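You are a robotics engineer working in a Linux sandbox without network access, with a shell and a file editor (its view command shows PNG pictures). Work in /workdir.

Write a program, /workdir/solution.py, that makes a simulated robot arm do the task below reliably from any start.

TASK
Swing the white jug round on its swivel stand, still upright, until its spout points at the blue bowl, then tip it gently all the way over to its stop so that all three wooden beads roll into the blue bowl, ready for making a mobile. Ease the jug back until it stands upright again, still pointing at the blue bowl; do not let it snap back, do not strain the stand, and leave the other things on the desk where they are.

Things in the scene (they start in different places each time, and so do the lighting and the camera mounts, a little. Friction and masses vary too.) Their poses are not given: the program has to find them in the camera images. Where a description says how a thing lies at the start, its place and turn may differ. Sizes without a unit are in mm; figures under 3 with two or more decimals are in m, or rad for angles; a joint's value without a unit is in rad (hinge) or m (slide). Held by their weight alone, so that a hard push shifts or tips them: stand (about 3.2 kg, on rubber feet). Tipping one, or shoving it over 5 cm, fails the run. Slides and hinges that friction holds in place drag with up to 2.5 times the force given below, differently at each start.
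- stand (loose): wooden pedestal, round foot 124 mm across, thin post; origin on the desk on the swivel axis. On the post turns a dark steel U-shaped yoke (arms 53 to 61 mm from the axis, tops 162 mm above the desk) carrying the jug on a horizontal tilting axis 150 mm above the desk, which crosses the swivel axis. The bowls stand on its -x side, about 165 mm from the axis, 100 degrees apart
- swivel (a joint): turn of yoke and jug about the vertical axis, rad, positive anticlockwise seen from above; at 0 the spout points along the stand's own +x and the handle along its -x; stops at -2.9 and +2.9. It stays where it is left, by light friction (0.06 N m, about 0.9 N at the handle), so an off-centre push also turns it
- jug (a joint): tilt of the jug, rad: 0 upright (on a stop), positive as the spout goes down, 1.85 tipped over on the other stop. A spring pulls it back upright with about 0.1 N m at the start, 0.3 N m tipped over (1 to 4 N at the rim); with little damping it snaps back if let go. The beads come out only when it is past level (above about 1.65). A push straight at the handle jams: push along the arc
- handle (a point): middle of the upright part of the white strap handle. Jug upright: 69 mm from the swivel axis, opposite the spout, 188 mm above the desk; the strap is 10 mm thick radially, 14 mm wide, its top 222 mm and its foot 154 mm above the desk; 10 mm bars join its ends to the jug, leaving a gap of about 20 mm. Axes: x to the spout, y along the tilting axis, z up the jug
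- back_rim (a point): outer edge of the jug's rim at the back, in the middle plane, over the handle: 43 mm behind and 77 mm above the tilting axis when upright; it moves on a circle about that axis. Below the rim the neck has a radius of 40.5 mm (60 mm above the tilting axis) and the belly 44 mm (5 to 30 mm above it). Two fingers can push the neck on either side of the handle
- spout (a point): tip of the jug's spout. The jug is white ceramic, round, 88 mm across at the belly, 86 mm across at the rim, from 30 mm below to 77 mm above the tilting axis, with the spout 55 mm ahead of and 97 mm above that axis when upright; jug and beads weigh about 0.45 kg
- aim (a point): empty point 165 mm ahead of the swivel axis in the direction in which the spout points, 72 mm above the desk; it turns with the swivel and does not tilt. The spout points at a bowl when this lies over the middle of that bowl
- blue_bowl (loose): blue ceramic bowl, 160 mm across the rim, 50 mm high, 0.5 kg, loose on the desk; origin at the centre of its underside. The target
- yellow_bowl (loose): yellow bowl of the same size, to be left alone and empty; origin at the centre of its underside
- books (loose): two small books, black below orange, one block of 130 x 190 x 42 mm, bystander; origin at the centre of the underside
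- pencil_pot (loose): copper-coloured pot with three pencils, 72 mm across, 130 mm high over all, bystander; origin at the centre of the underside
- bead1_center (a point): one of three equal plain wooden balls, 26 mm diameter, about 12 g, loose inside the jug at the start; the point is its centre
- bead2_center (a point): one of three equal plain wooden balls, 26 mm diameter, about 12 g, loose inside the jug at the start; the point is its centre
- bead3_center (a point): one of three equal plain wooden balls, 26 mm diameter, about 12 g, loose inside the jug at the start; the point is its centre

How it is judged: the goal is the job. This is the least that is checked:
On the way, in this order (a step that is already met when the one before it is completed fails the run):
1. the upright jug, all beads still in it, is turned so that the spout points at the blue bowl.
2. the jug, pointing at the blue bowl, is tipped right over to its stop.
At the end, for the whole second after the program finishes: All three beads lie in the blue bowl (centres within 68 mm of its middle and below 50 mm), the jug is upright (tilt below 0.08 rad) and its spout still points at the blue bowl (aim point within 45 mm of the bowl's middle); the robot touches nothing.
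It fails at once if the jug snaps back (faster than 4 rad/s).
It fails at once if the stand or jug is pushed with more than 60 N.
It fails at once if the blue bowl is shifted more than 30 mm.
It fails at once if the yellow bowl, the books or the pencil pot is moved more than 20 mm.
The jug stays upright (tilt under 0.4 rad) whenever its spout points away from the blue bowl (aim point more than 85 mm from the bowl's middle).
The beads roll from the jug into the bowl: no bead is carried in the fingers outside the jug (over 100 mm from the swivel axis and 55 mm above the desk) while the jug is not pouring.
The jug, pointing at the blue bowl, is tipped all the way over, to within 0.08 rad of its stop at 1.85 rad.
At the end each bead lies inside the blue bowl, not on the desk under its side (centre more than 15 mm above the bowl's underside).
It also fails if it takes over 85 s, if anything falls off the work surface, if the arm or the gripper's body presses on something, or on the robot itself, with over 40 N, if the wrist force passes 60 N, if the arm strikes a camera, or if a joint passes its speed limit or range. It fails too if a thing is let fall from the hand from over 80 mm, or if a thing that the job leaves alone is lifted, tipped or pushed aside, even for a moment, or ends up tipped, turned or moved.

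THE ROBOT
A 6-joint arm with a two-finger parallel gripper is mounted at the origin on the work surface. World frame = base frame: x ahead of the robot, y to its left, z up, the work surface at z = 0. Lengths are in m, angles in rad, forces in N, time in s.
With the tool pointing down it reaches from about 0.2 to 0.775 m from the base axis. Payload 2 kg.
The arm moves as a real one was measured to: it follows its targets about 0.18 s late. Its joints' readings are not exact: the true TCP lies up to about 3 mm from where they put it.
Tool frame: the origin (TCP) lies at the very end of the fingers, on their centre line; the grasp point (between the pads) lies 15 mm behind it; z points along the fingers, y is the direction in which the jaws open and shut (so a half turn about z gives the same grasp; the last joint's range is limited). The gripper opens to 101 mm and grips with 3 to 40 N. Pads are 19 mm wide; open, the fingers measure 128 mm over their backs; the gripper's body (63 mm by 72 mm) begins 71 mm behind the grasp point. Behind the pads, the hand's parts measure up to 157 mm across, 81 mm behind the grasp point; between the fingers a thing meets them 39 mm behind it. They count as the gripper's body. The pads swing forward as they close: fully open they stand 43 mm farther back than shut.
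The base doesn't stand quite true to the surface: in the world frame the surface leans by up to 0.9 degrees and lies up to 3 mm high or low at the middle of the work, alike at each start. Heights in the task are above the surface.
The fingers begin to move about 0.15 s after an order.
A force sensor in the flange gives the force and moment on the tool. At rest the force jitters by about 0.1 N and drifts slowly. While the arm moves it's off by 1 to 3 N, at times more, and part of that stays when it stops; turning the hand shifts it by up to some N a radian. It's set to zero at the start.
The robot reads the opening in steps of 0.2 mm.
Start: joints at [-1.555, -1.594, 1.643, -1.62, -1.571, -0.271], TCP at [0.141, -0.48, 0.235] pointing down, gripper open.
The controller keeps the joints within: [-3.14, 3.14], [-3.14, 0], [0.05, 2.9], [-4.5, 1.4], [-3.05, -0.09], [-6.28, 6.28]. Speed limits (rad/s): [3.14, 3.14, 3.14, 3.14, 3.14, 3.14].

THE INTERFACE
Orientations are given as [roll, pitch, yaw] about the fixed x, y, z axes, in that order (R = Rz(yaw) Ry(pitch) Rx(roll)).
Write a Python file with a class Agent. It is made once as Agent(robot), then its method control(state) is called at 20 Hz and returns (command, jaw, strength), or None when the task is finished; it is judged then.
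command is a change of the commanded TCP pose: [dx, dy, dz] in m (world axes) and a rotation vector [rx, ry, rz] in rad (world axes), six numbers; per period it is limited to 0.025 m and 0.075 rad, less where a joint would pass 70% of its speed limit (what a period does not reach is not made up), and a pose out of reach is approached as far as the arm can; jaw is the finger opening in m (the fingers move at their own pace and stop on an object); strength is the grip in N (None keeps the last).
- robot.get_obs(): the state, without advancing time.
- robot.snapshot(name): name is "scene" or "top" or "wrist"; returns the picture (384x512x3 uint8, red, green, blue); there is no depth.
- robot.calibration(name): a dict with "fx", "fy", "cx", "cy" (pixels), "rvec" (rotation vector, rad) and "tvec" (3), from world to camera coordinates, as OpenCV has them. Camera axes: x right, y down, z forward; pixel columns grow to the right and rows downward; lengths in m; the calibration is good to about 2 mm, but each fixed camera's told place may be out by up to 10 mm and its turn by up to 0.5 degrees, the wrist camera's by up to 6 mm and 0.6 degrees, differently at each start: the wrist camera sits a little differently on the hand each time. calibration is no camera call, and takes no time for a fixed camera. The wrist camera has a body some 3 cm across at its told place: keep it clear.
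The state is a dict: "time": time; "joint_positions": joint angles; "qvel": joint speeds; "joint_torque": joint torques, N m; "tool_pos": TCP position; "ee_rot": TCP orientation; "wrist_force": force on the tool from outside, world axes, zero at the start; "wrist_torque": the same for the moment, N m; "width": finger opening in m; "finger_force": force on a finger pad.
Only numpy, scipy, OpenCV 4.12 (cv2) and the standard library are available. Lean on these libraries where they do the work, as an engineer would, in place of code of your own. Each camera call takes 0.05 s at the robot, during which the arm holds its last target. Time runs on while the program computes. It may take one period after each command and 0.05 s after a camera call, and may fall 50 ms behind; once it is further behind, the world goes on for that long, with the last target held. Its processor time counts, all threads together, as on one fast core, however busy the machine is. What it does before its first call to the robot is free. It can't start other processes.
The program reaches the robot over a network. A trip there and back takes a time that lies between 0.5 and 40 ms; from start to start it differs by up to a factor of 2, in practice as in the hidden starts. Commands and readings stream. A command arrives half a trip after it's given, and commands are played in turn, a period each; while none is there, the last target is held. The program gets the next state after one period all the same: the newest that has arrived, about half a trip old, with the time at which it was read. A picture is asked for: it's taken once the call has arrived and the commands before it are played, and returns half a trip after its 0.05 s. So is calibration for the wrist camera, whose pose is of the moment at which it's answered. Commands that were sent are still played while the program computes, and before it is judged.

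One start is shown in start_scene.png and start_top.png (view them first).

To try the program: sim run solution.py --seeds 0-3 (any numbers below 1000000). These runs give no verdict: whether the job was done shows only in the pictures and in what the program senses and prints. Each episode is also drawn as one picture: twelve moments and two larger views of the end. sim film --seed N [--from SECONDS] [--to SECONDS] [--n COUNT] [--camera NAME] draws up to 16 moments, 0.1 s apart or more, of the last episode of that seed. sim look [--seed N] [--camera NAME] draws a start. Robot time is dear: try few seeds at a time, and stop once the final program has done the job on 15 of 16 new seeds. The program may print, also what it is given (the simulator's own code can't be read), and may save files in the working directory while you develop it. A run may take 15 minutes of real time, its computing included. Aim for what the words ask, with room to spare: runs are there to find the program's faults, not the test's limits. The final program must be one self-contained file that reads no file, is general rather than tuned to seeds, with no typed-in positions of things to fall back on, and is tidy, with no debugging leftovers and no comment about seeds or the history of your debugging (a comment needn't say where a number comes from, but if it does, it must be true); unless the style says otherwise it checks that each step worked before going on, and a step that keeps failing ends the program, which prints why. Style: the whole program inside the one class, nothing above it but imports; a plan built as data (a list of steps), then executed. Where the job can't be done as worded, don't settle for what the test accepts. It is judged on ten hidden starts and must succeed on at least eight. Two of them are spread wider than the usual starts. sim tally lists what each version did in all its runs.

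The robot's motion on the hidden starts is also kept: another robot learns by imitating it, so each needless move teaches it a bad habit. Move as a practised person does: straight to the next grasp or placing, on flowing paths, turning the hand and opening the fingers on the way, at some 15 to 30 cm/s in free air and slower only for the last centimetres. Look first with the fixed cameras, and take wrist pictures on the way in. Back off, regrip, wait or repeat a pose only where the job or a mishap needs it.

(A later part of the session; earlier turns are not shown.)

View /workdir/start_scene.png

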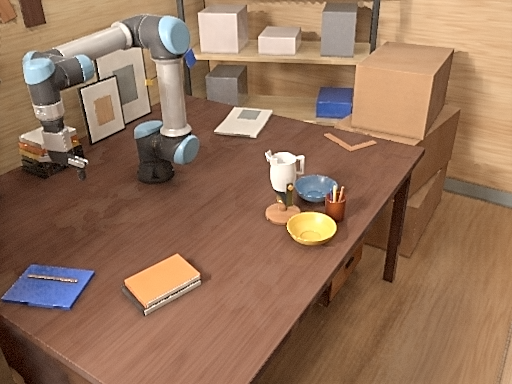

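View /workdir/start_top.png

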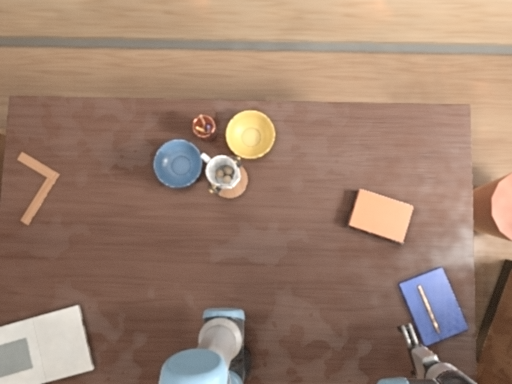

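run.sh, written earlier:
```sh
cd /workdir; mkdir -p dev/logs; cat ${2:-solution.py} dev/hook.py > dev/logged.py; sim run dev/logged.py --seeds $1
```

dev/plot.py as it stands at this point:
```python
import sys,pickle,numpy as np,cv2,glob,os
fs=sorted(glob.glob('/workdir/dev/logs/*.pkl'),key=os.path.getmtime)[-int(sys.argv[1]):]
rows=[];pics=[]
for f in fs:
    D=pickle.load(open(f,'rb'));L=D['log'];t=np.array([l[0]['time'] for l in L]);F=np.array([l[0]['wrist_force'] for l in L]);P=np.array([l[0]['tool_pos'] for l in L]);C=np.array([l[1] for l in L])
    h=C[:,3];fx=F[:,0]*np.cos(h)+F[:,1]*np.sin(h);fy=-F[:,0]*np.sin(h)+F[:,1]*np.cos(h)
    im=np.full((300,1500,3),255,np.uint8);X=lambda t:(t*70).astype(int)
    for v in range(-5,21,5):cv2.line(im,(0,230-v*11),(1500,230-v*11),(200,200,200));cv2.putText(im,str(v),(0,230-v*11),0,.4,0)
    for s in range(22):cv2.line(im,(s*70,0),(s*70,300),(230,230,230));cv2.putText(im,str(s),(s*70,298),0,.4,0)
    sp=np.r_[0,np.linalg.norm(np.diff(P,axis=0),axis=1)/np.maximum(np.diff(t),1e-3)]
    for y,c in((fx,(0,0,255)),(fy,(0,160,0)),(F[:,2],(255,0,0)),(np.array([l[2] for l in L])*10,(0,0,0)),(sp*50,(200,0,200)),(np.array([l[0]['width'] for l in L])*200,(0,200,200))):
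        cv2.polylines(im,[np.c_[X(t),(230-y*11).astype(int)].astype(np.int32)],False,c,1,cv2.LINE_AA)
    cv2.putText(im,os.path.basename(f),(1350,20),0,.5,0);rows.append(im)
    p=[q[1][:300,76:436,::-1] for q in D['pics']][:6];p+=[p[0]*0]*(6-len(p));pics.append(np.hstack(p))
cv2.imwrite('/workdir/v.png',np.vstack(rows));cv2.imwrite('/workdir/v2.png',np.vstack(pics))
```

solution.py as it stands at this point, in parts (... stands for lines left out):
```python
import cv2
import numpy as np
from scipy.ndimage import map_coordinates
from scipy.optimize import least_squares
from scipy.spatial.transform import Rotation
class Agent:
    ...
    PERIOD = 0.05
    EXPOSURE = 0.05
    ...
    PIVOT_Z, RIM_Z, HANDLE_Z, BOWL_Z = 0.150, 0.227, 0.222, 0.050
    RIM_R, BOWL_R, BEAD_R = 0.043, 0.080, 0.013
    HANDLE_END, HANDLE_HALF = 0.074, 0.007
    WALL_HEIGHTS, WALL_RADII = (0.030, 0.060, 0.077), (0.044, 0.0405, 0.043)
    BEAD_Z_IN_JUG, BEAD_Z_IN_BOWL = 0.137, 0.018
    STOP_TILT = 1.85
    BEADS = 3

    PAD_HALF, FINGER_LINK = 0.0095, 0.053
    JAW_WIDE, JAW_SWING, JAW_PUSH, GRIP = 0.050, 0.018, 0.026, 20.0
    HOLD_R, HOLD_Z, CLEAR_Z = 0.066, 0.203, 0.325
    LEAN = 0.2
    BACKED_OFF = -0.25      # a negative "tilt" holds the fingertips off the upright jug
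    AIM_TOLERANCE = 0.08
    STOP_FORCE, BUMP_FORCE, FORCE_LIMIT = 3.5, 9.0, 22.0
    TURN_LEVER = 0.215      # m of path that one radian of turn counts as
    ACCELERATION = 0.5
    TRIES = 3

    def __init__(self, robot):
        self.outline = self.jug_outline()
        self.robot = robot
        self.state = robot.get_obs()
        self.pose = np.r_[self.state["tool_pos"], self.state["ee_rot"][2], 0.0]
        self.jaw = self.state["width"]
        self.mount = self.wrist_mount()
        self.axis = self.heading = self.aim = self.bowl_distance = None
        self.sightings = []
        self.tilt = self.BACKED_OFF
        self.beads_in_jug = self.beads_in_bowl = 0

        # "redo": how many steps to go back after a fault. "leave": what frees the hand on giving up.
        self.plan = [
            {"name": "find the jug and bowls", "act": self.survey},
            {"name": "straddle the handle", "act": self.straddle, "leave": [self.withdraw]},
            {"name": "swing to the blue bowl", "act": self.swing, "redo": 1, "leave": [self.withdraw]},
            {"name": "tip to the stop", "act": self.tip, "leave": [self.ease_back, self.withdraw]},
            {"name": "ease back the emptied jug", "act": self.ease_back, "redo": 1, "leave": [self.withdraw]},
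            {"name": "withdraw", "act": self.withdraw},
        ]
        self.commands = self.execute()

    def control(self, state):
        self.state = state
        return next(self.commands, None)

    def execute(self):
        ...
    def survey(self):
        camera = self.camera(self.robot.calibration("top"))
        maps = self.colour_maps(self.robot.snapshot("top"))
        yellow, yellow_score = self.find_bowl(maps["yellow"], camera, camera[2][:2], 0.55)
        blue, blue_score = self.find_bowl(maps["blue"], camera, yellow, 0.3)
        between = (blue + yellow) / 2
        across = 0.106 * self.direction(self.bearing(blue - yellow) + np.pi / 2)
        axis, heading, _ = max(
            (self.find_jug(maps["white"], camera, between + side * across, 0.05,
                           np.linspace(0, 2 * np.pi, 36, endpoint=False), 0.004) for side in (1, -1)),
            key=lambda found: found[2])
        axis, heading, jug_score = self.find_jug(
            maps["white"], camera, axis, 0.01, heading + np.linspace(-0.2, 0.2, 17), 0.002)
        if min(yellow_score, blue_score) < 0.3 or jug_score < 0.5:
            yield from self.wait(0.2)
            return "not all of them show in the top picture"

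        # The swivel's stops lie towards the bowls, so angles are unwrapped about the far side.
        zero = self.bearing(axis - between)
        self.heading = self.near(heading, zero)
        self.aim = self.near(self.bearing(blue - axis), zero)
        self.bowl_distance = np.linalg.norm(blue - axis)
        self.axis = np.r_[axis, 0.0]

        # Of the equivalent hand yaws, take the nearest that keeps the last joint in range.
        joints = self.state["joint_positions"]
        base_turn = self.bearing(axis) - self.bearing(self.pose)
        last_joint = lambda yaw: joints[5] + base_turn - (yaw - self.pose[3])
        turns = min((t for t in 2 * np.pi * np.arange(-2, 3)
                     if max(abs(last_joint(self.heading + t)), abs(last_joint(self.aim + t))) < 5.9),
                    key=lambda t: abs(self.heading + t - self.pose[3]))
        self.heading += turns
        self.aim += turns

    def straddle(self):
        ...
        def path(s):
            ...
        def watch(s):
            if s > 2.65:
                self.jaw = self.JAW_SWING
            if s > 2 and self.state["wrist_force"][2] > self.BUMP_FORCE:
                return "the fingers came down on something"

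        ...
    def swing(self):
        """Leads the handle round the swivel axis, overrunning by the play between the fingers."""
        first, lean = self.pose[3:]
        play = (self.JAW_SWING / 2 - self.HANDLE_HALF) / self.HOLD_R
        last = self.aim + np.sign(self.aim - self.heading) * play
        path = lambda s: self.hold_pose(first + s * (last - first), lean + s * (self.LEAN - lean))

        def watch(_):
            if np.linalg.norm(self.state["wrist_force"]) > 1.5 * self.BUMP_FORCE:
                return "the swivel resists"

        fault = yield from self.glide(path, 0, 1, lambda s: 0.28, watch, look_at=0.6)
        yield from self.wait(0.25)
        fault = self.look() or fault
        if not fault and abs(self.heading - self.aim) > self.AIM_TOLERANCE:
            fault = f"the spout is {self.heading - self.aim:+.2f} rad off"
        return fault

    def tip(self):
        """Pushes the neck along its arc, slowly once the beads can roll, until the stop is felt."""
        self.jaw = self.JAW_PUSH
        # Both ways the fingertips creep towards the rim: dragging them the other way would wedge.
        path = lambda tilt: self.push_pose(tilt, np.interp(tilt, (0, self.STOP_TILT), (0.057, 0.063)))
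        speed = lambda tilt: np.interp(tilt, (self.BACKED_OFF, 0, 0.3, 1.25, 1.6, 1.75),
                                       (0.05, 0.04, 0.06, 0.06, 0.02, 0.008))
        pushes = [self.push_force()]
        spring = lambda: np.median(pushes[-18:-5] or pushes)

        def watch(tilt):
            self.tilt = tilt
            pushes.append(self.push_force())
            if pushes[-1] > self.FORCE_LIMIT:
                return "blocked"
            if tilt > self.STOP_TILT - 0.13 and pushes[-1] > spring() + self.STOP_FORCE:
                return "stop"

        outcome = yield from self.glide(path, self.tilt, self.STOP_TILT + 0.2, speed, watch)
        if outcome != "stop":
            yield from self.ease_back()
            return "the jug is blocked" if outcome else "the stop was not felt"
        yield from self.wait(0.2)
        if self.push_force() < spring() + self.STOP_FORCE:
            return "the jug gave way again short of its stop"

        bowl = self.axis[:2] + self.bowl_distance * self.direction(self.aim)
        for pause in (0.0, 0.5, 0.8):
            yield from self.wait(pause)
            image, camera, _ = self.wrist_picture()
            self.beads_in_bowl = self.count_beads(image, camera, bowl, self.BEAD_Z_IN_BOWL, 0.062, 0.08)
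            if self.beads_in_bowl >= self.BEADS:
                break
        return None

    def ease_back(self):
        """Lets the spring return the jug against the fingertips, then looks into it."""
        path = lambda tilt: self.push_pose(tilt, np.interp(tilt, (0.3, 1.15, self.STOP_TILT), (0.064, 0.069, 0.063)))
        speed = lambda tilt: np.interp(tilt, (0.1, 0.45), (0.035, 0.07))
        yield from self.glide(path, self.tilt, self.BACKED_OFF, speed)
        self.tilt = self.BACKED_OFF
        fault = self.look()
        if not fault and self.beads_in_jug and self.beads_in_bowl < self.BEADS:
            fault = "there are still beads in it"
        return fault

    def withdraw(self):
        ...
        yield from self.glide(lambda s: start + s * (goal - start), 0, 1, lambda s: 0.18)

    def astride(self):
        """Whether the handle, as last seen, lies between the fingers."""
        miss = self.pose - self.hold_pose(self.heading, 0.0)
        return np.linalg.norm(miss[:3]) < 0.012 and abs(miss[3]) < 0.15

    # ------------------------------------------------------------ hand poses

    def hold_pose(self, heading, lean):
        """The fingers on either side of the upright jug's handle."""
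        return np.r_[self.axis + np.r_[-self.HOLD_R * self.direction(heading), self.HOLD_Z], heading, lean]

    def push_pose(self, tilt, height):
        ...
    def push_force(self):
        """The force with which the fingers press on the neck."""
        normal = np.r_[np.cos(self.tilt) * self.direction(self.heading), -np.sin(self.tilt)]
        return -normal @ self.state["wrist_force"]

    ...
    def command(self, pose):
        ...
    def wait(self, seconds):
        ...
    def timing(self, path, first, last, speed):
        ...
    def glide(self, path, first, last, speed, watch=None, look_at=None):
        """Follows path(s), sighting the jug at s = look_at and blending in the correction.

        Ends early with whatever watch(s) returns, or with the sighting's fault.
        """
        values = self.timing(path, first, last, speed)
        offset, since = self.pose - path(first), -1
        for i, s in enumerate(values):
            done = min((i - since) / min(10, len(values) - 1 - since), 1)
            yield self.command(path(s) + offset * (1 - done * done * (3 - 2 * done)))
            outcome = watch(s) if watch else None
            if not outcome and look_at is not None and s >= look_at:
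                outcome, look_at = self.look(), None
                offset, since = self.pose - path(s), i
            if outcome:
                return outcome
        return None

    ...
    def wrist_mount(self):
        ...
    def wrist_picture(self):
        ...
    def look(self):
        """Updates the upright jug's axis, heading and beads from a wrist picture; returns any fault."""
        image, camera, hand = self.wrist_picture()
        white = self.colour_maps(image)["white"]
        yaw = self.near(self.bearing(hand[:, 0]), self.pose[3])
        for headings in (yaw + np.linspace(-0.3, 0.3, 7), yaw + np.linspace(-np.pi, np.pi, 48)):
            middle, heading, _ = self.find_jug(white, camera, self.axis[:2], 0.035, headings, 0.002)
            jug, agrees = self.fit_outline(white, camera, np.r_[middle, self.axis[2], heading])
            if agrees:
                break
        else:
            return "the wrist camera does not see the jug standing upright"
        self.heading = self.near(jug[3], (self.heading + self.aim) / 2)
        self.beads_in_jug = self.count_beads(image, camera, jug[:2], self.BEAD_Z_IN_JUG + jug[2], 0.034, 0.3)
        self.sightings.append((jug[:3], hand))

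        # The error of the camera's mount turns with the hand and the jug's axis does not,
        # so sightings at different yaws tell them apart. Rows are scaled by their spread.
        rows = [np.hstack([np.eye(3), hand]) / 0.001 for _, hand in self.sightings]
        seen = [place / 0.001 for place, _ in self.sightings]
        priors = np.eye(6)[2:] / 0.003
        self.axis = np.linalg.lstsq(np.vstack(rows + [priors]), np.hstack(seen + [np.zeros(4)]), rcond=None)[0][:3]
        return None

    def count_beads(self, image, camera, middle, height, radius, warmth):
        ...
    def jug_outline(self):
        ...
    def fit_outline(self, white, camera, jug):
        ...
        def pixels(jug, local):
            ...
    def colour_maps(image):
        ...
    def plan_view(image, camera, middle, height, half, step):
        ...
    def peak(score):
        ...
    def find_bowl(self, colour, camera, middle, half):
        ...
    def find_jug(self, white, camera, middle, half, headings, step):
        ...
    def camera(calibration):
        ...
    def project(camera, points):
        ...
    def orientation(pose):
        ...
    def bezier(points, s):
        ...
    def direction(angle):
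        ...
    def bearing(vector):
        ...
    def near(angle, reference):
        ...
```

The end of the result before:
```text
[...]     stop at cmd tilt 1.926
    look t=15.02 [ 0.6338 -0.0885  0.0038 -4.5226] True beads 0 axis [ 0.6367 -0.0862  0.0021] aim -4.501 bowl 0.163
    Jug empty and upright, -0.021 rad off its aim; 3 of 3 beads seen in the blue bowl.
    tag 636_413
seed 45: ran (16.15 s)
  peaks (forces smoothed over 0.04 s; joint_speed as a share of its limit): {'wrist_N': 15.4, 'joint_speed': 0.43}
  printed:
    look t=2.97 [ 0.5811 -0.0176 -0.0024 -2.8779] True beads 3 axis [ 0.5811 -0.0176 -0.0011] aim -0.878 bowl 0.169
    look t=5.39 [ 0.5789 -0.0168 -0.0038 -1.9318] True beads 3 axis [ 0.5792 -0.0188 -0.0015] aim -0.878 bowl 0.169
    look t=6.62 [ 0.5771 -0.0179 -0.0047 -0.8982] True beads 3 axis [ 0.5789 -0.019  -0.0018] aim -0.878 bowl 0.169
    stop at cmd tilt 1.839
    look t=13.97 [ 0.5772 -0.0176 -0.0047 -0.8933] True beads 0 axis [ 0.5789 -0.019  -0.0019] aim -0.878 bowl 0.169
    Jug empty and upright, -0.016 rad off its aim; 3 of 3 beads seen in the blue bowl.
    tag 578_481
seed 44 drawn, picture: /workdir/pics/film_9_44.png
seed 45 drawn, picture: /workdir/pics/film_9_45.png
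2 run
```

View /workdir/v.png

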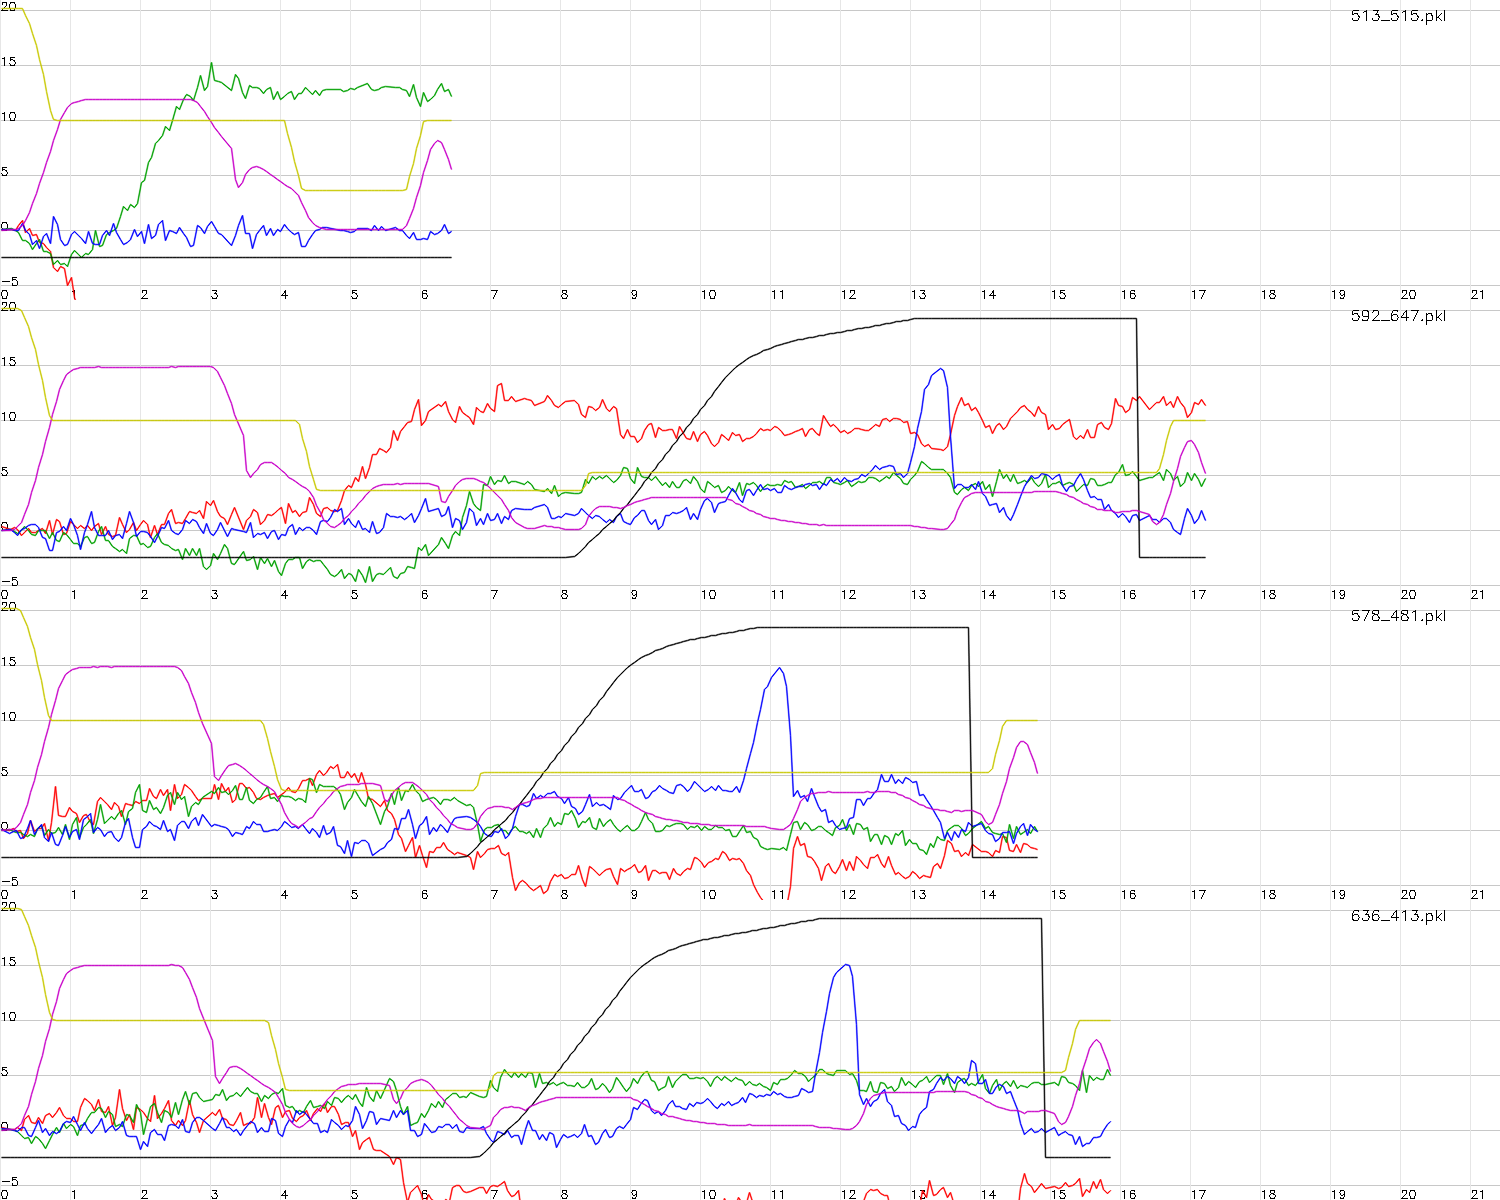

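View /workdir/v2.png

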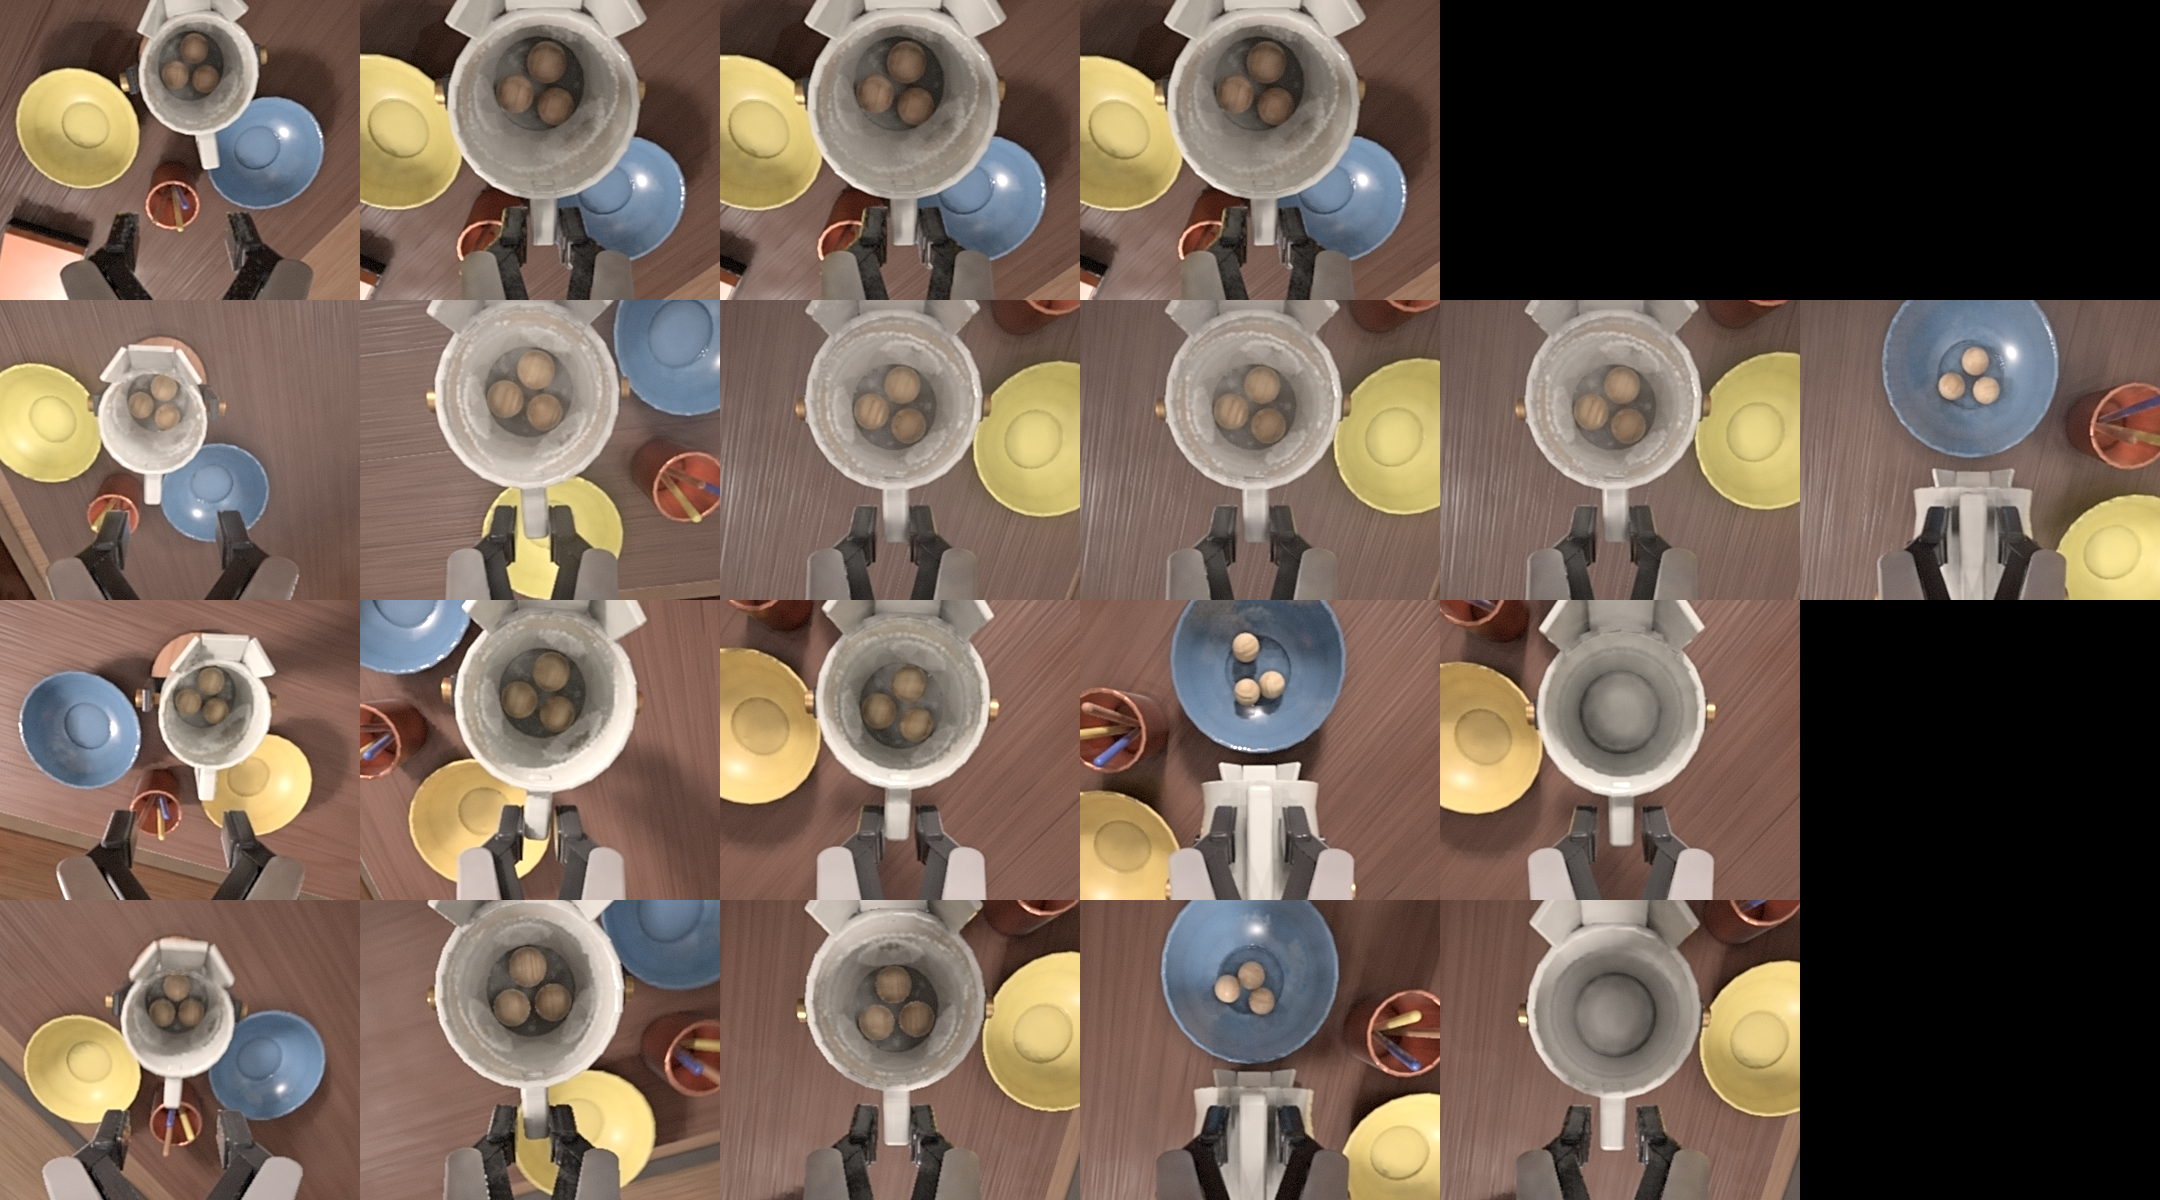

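```bash
cd /workdir; sim film --seed 44 --from 12.2 --to 14.8 --n 12 --camera wrist; python3 - <<'E'
s=open('solution.py').read()
def rep(a,b):
    global s
    assert s.count(a)==1,a
    s=s.replace(a,b)
rep('''            if s > 2 and self.state["wrist_force"][2] > self.BUMP_FORCE:
                return "the fingers came down on something"
''','''            return "the fingers came down on something" if s > 2 and self.bumped() else None
''')
rep('''
        def watch(_):
            if np.linalg.norm(self.state["wrist_force"]) > 1.5 * self.BUMP_FORCE:
                return "the swivel resists"

''','''        watch = lambda s: "the swivel resists" if self.bumped() else None
''')
rep('''        self.state = state
        return next''','''        self.state = state
        self.forces.append(state["wrist_force"])
        return next''')
rep("        self.sightings = []\n","        self.sightings, self.forces = [], []\n        self.force_zero = None\n")
rep('''        return -normal @ self.state["wrist_force"]
''','''        return normal @ (self.force_zero - self.state["wrist_force"])

    def bumped(self):
        """Whether the force has jumped; its level means little, as turning the hand shifts it."""
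        return np.linalg.norm(self.forces[-1] - np.mean(self.forces[-10:], axis=0)) > self.BUMP_FORCE
''')
rep('''        self.jaw = self.JAW_PUSH
''','''        self.jaw = self.JAW_PUSH
        if self.tilt == self.BACKED_OFF:
            self.force_zero = np.mean(self.forces[-3:], axis=0)
''')
rep('''        yield from self.wait(0.2)
        if self.push_force() < spring() + self.STOP_FORCE:
''','''        self.tilt -= 0.012      # the arm trails its target, so this softens its press on the stop
        yield self.command(path(self.tilt))
        yield from self.wait(0.15)
        if self.push_force() < spring() + 0.7 * self.STOP_FORCE:
''')
rep("3.5, 9.0, 22.0","3.5, 8.0, 22.0")
rep("# ------------------------------------------------------------ hand poses","# -------------------------------------------------- hand poses and forces")
rep("self.BEAD_Z_IN_JUG + jug[2], 0.034, 0.3)","self.BEAD_Z_IN_JUG + jug[2], 0.034, 0.27)")
open('solution.py','w').write(s)
E
sed -i 's/^    h=C\[:,3\];/    F=F-F[np.argmax(np.array([l[2] for l in L])>-.25)-1]*(np.arange(len(t))>=np.argmax(np.array([l[2] for l in L])>-.25))[:,None]\n&/' dev/plot.py
bash dev/run.sh 0; bash dev/run.sh 6-8;  python3 dev/plot.py 4
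```

View /workdir/pics/part_2_44.png

View /workdir/v.png

View /workdir/v2.png

```text
picture: /workdir/pics/part_2_44.png
seed 0: ran (17.48 s)
  peaks (forces smoothed over 0.04 s; joint_speed as a share of its limit): {'wrist_N': 11.52, 'joint_speed': 0.49}
  printed:
    look t=3.26 [ 0.5132  0.0136 -0.0001  2.3659] True beads 4 axis [ 0.5132  0.0136 -0.    ] aim -0.232 bowl 0.160
    look t=6.00 [ 0.5114  0.012  -0.0004  0.9976] True beads 3 axis [ 0.5113  0.0139 -0.0002] aim -0.232 bowl 0.160
    look t=7.39 [ 0.508   0.0139 -0.0017 -0.2126] True beads 3 axis [ 0.5109  0.0146 -0.0005] aim -0.232 bowl 0.160
    stop at cmd tilt 1.879
    look t=15.29 [ 0.5078  0.0138 -0.002  -0.2111] True beads 0 axis [ 0.5107  0.0148 -0.0007] aim -0.232 bowl 0.160
    Jug empty and upright, +0.021 rad off its aim; 3 of 3 beads seen in the blue bowl.
    tag 510_514
seed 0 drawn, picture: /workdir/pics/film_10_0.png
1 run
seed 6: ran (15.97 s)
  peaks (forces smoothed over 0.04 s; joint_speed as a share of its limit): {'wrist_N': 11.53, 'joint_speed': 0.46}
  printed:
    look t=2.59 [ 0.53   -0.1352  0.0038 -2.8599] True beads 3 axis [ 0.53   -0.1352  0.0018] aim -1.140 bowl 0.165
    look t=4.92 [ 0.529  -0.1364  0.0031 -2.    ] True beads 3 axis [ 0.5306 -0.1369  0.0018] aim -1.140 bowl 0.165
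    look t=6.06 [ 0.5297 -0.1379  0.0027 -1.1367] True beads 3 axis [ 0.531  -0.1368  0.0017] aim -1.140 bowl 0.165
    stop at cmd tilt 1.862
    look t=13.78 [ 0.5299 -0.1379  0.0029 -1.1346] True beads 0 axis [ 0.5312 -0.1367  0.0017] aim -1.140 bowl 0.165
    Jug empty and upright, +0.005 rad off its aim; 3 of 3 beads seen in the blue bowl.
    tag 531_363
seed 7: ran (16.97 s)
  peaks (forces smoothed over 0.04 s; joint_speed as a share of its limit): {'wrist_N': 12.21, 'joint_speed': 0.45}
  printed:
    look t=3.08 [ 0.4351  0.1543 -0.0039  2.1555] True beads 4 axis [ 0.4351  0.1543 -0.0019] aim 0.337 bowl 0.163
    look t=5.41 [ 0.4353  0.1556 -0.0038  1.2712] True beads 3 axis [ 0.4361  0.1547 -0.0018] aim 0.337 bowl 0.163
    look t=6.58 [ 0.4365  0.1567 -0.0045  0.3505] True beads 3 axis [ 0.4366  0.155  -0.002 ] aim 0.337 bowl 0.163
    stop at cmd tilt 1.914
    look t=14.79 [ 0.4365  0.1566 -0.0043  0.3539] True beads 0 axis [ 0.4366  0.155  -0.002 ] aim 0.337 bowl 0.163
    Jug empty and upright, +0.017 rad off its aim; 3 of 3 beads seen in the blue bowl.
    tag 436_655
seed 8: ran (17.67 s)
  peaks (forces smoothed over 0.04 s; joint_speed as a share of its limit): {'wrist_N': 12.12, 'joint_speed': 0.46}
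  printed:
    look t=3.44 [ 0.5787  0.1888 -0.0022 -3.176 ] True beads 3 axis [ 0.5787  0.1888 -0.001 ] aim -0.660 bowl 0.162
    look t=6.13 [ 0.5788  0.1893 -0.0036 -1.8984] True beads 3 axis [ 0.5784  0.1891 -0.0014] aim -0.660 bowl 0.162
    look t=7.52 [ 0.5776  0.1902 -0.0047 -0.6833] True beads 3 axis [ 0.5779  0.1892 -0.0018] aim -0.660 bowl 0.162
    stop at cmd tilt 1.891
    look t=15.49 [ 0.5778  0.1903 -0.0044 -0.6774] True beads 0 axis [ 0.5778  0.1892 -0.0019] aim -0.660 bowl 0.162
    Jug empty and upright, -0.017 rad off its aim; 3 of 3 beads seen in the blue bowl.
    tag 577_689
seed 6 drawn, picture: /workdir/pics/film_13_6.png
seed 7 drawn, picture: /workdir/pics/film_13_7.png
seed 8 drawn, picture: /workdir/pics/film_13_8.png
3 run
```

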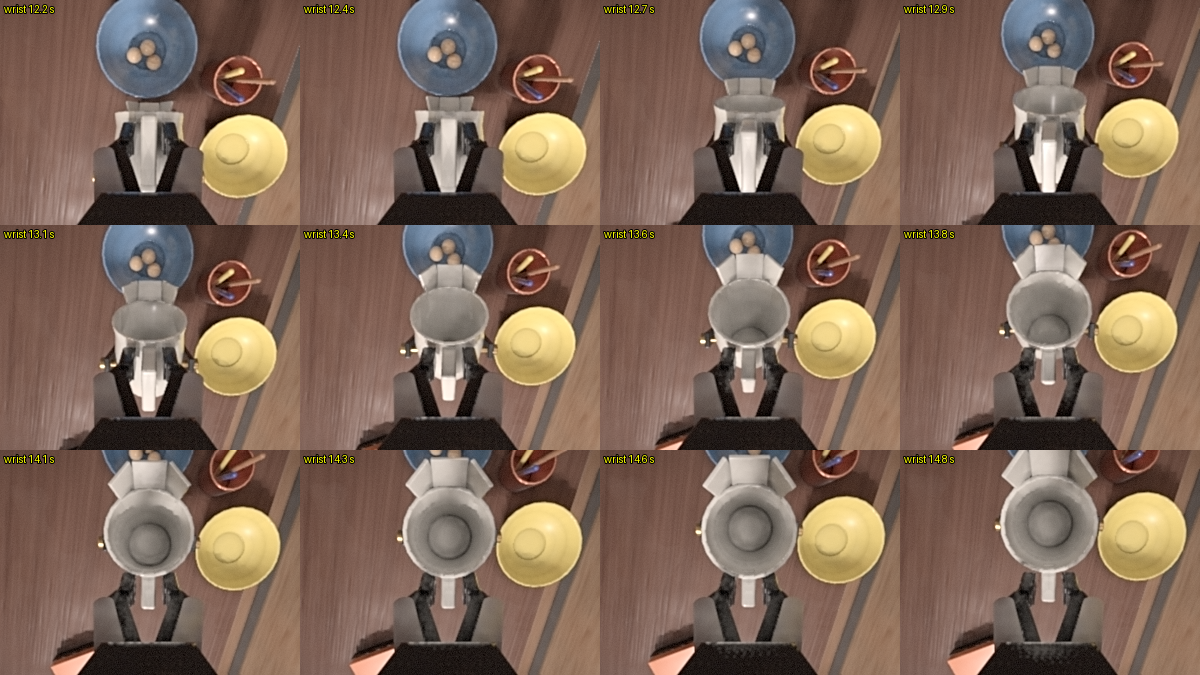

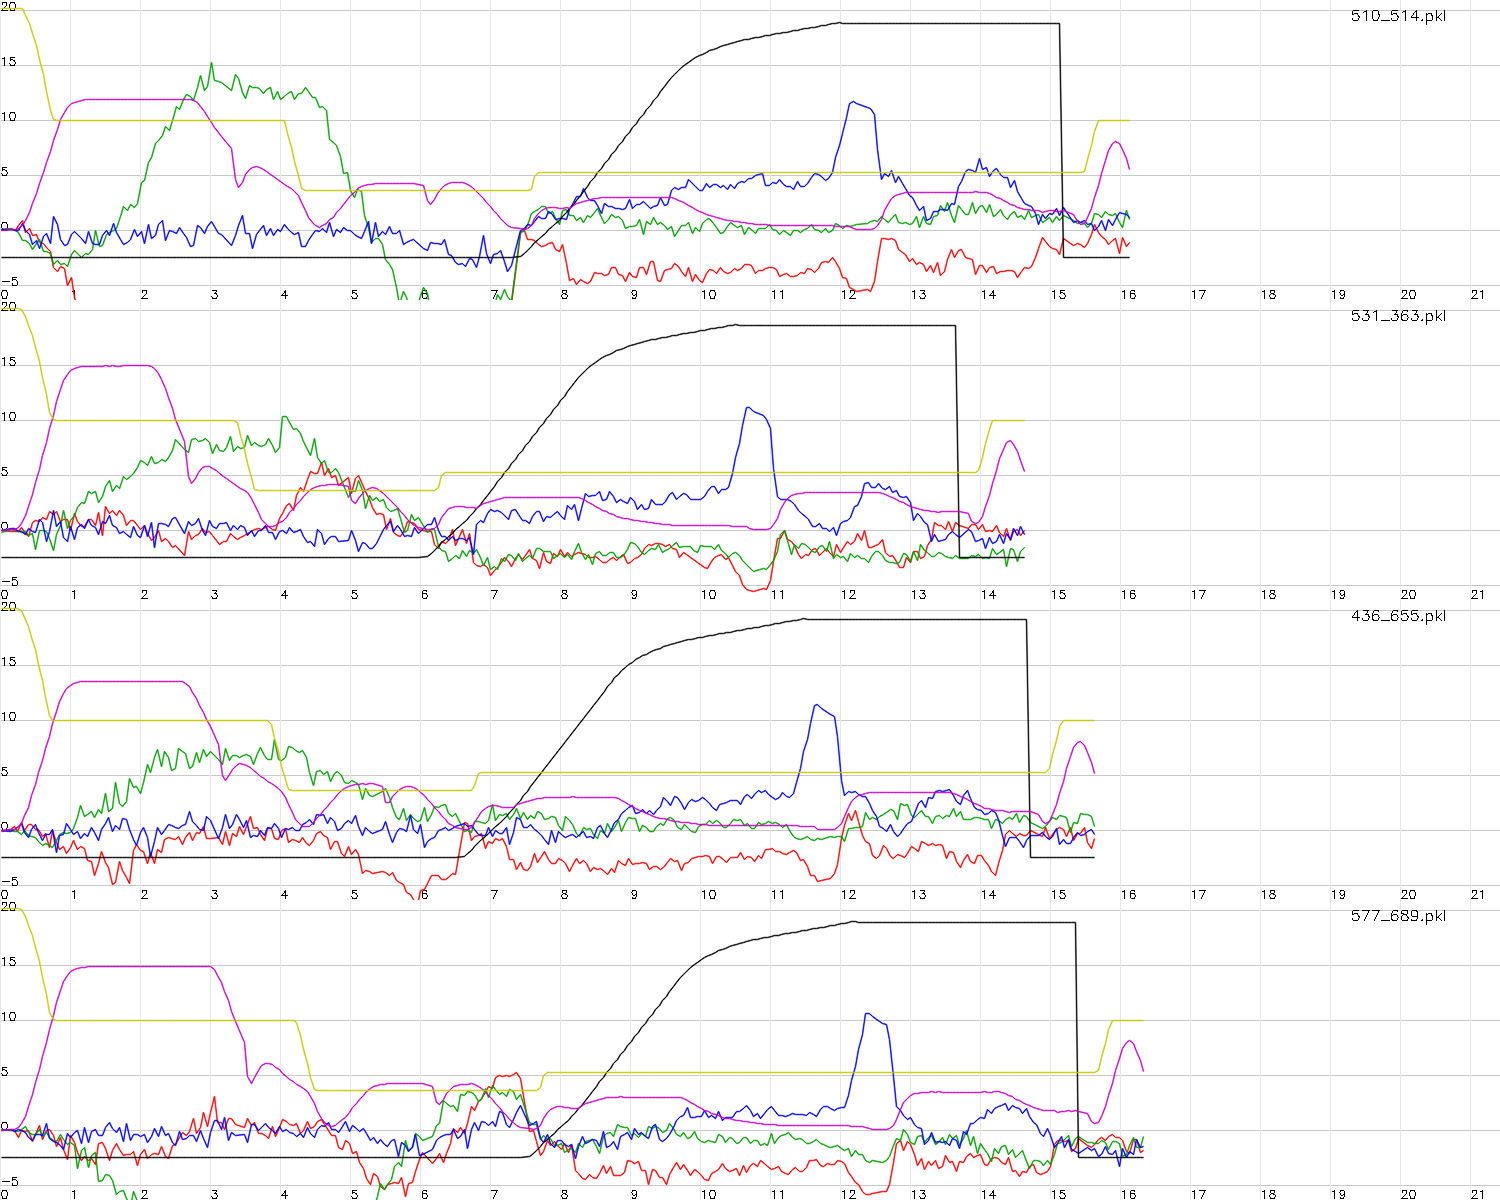

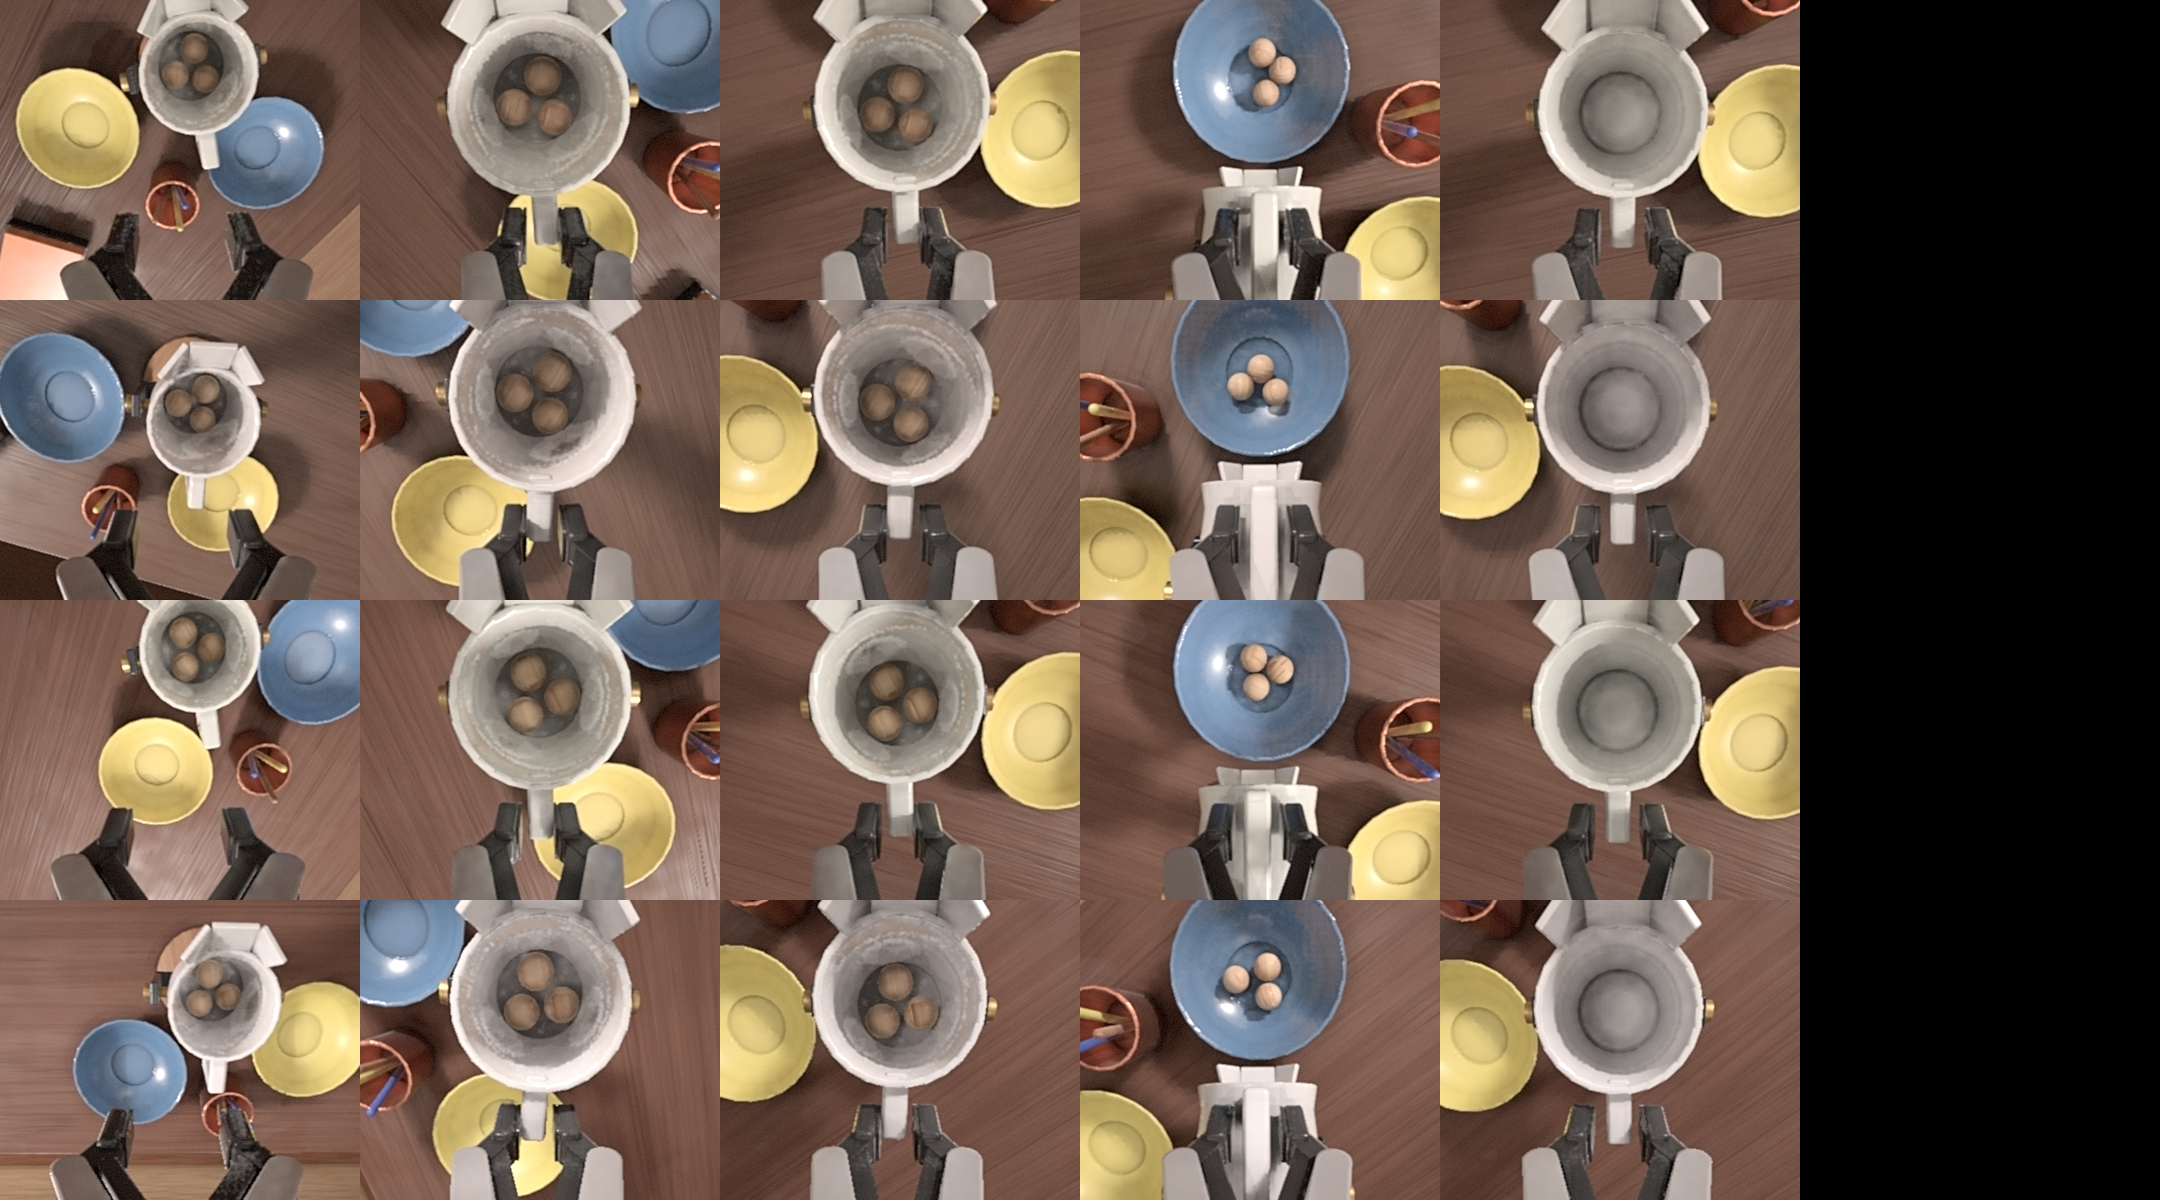

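```bash
cd /workdir; python3 - <<'E'
import pickle,glob,numpy as np
for f in sorted(glob.glob('dev/logs/*.pkl')):
    L=pickle.load(open(f,'rb'))['log'];F=np.array([l[0]['wrist_force'] for l in L]);T=np.array([l[2] for l in L]);n=np.argmax(T>0.01) or len(T)
    print(f,[round(max(np.linalg.norm(F[i]-F[i-w+1:i+1].mean(0)) for i in range(55,n-10)),1) for w in (10,6)])
s=open('solution.py').read()
def rep(a,b):
    global s
    assert s.count(a)==1,a
    s=s.replace(a,b)
rep("(0.057, 0.063)","(0.055, 0.061)")
rep("(0.3, 1.15, self.STOP_TILT), (0.064, 0.069, 0.063)","(0.3, 1.2, self.STOP_TILT), (0.060, 0.065, 0.061)")
rep('''"act": self.ease_back, "redo": 1, "leave": [self.withdraw]},
''','''"act": self.ease_back, "redo": 2, "leave": [self.withdraw]},
            {"name": "leave it facing the bowl", "act": self.swing, "leave": [self.withdraw]},
''')
rep('''        first, lean = self.pose[3:]
''','''        if abs(self.heading - self.aim) <= self.AIM_TOLERANCE:
            return None
        self.jaw = self.JAW_SWING
        first, lean = self.pose[3:]
''')
rep('''                offset, since = self.pose - path(s), i
''','''                offset, since = self.pose - path(s), i
                if np.linalg.norm(offset[:3]) > 0.035 or abs(offset[3]) > 0.25:
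                    outcome = "the jug is not where it was expected"
''')
rep("self.forces[-10:]","self.forces[-6:]")
open('solution.py','w').write(s)
E
cat > dev/fault.py <<'E'

_Real = Agent
class Agent(_Real):
    n=0
    def survey(s):
        r=yield from super().survey()
        s.heading+=0.5; s.axis[:2]+=0.012
        return r
    def swing(s):
        s.n+=1
        if s.n==1:
            a=s.aim; s.aim=a+0.5*np.sign(s.heading-a)
            yield from super().swing(); s.aim=a
            return "injected short swing"
        return (yield from super().swing())
    m=0
    def ease_back(s):
        r=yield from super().ease_back(); s.m+=1
        return "injected leftover bead" if s.m==1 else r
E
cat solution.py dev/fault.py > dev/faulty.py; bash dev/run.sh 9 dev/faulty.py
```

```text
dev/logs/436_655.pkl [np.float64(2.5), np.float64(2.2)]
dev/logs/510_514.pkl [np.float64(5.5), np.float64(4.3)]
dev/logs/513_515.pkl [np.float64(3.7), np.float64(2.7)]
dev/logs/531_363.pkl [np.float64(3.3), np.float64(2.3)]
dev/logs/548_551.pkl [np.float64(3.9), np.float64(3.1)]
dev/logs/577_689.pkl [np.float64(3.2), np.float64(2.5)]
dev/logs/578_481.pkl [np.float64(4.4), np.float64(3.0)]
dev/logs/592_647.pkl [np.float64(2.9), np.float64(2.1)]
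dev/logs/636_413.pkl [np.float64(3.0), np.float64(2.4)]
seed 9: ran (26.56 s)
  peaks (forces smoothed over 0.04 s; joint_speed as a share of its limit): {'wrist_N': 13.54, 'joint_speed': 0.39}
  printed:
    look t=2.96 [ 0.544  -0.0195 -0.0013 -2.0223] True beads 2 axis [ 0.544  -0.0195 -0.0006] aim -0.173 bowl 0.169
    Could not straddle the handle: the jug is not where it was expected.
    look t=4.45 [ 0.5434 -0.0187 -0.0013 -2.0208] True beads 2 axis [ 0.5446 -0.0184 -0.0006] aim -0.173 bowl 0.169
    look t=6.59 [ 0.5443 -0.0203 -0.0009 -1.3957] True beads 2 axis [ 0.5454 -0.0184 -0.0004] aim -0.673 bowl 0.169
    look t=7.64 [ 0.5463 -0.0217 -0.0012 -0.6703] True beads 2 axis [ 0.5466 -0.0185 -0.0003] aim -0.673 bowl 0.169
    Could not swing to the blue bowl: injected short swing.
    look t=8.29 [ 0.5471 -0.022  -0.0011 -0.5014] True beads 2 axis [ 0.5469 -0.0185 -0.0003] aim -0.173 bowl 0.169
    look t=9.03 [ 0.5483 -0.0218 -0.0007 -0.1851] True beads 2 axis [ 0.5471 -0.0184 -0.0004] aim -0.173 bowl 0.169
    stop at cmd tilt 1.870
    look t=16.67 [ 0.5479 -0.0217 -0.0008 -0.1827] True beads 0 axis [ 0.5471 -0.0184 -0.0003] aim -0.173 bowl 0.169
    Could not ease back the emptied jug: injected leftover bead.
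    stop at cmd tilt 1.876
    look t=24.37 [ 0.5476 -0.0216 -0.0007 -0.1816] True beads 0 axis [ 0.547  -0.0184 -0.0003] aim -0.173 bowl 0.169
    Jug empty and upright, -0.008 rad off its aim; 3 of 3 beads seen in the blue bowl.
    tag 546_481
seed 9 drawn, picture: /workdir/pics/film_14_9.png
1 run
```

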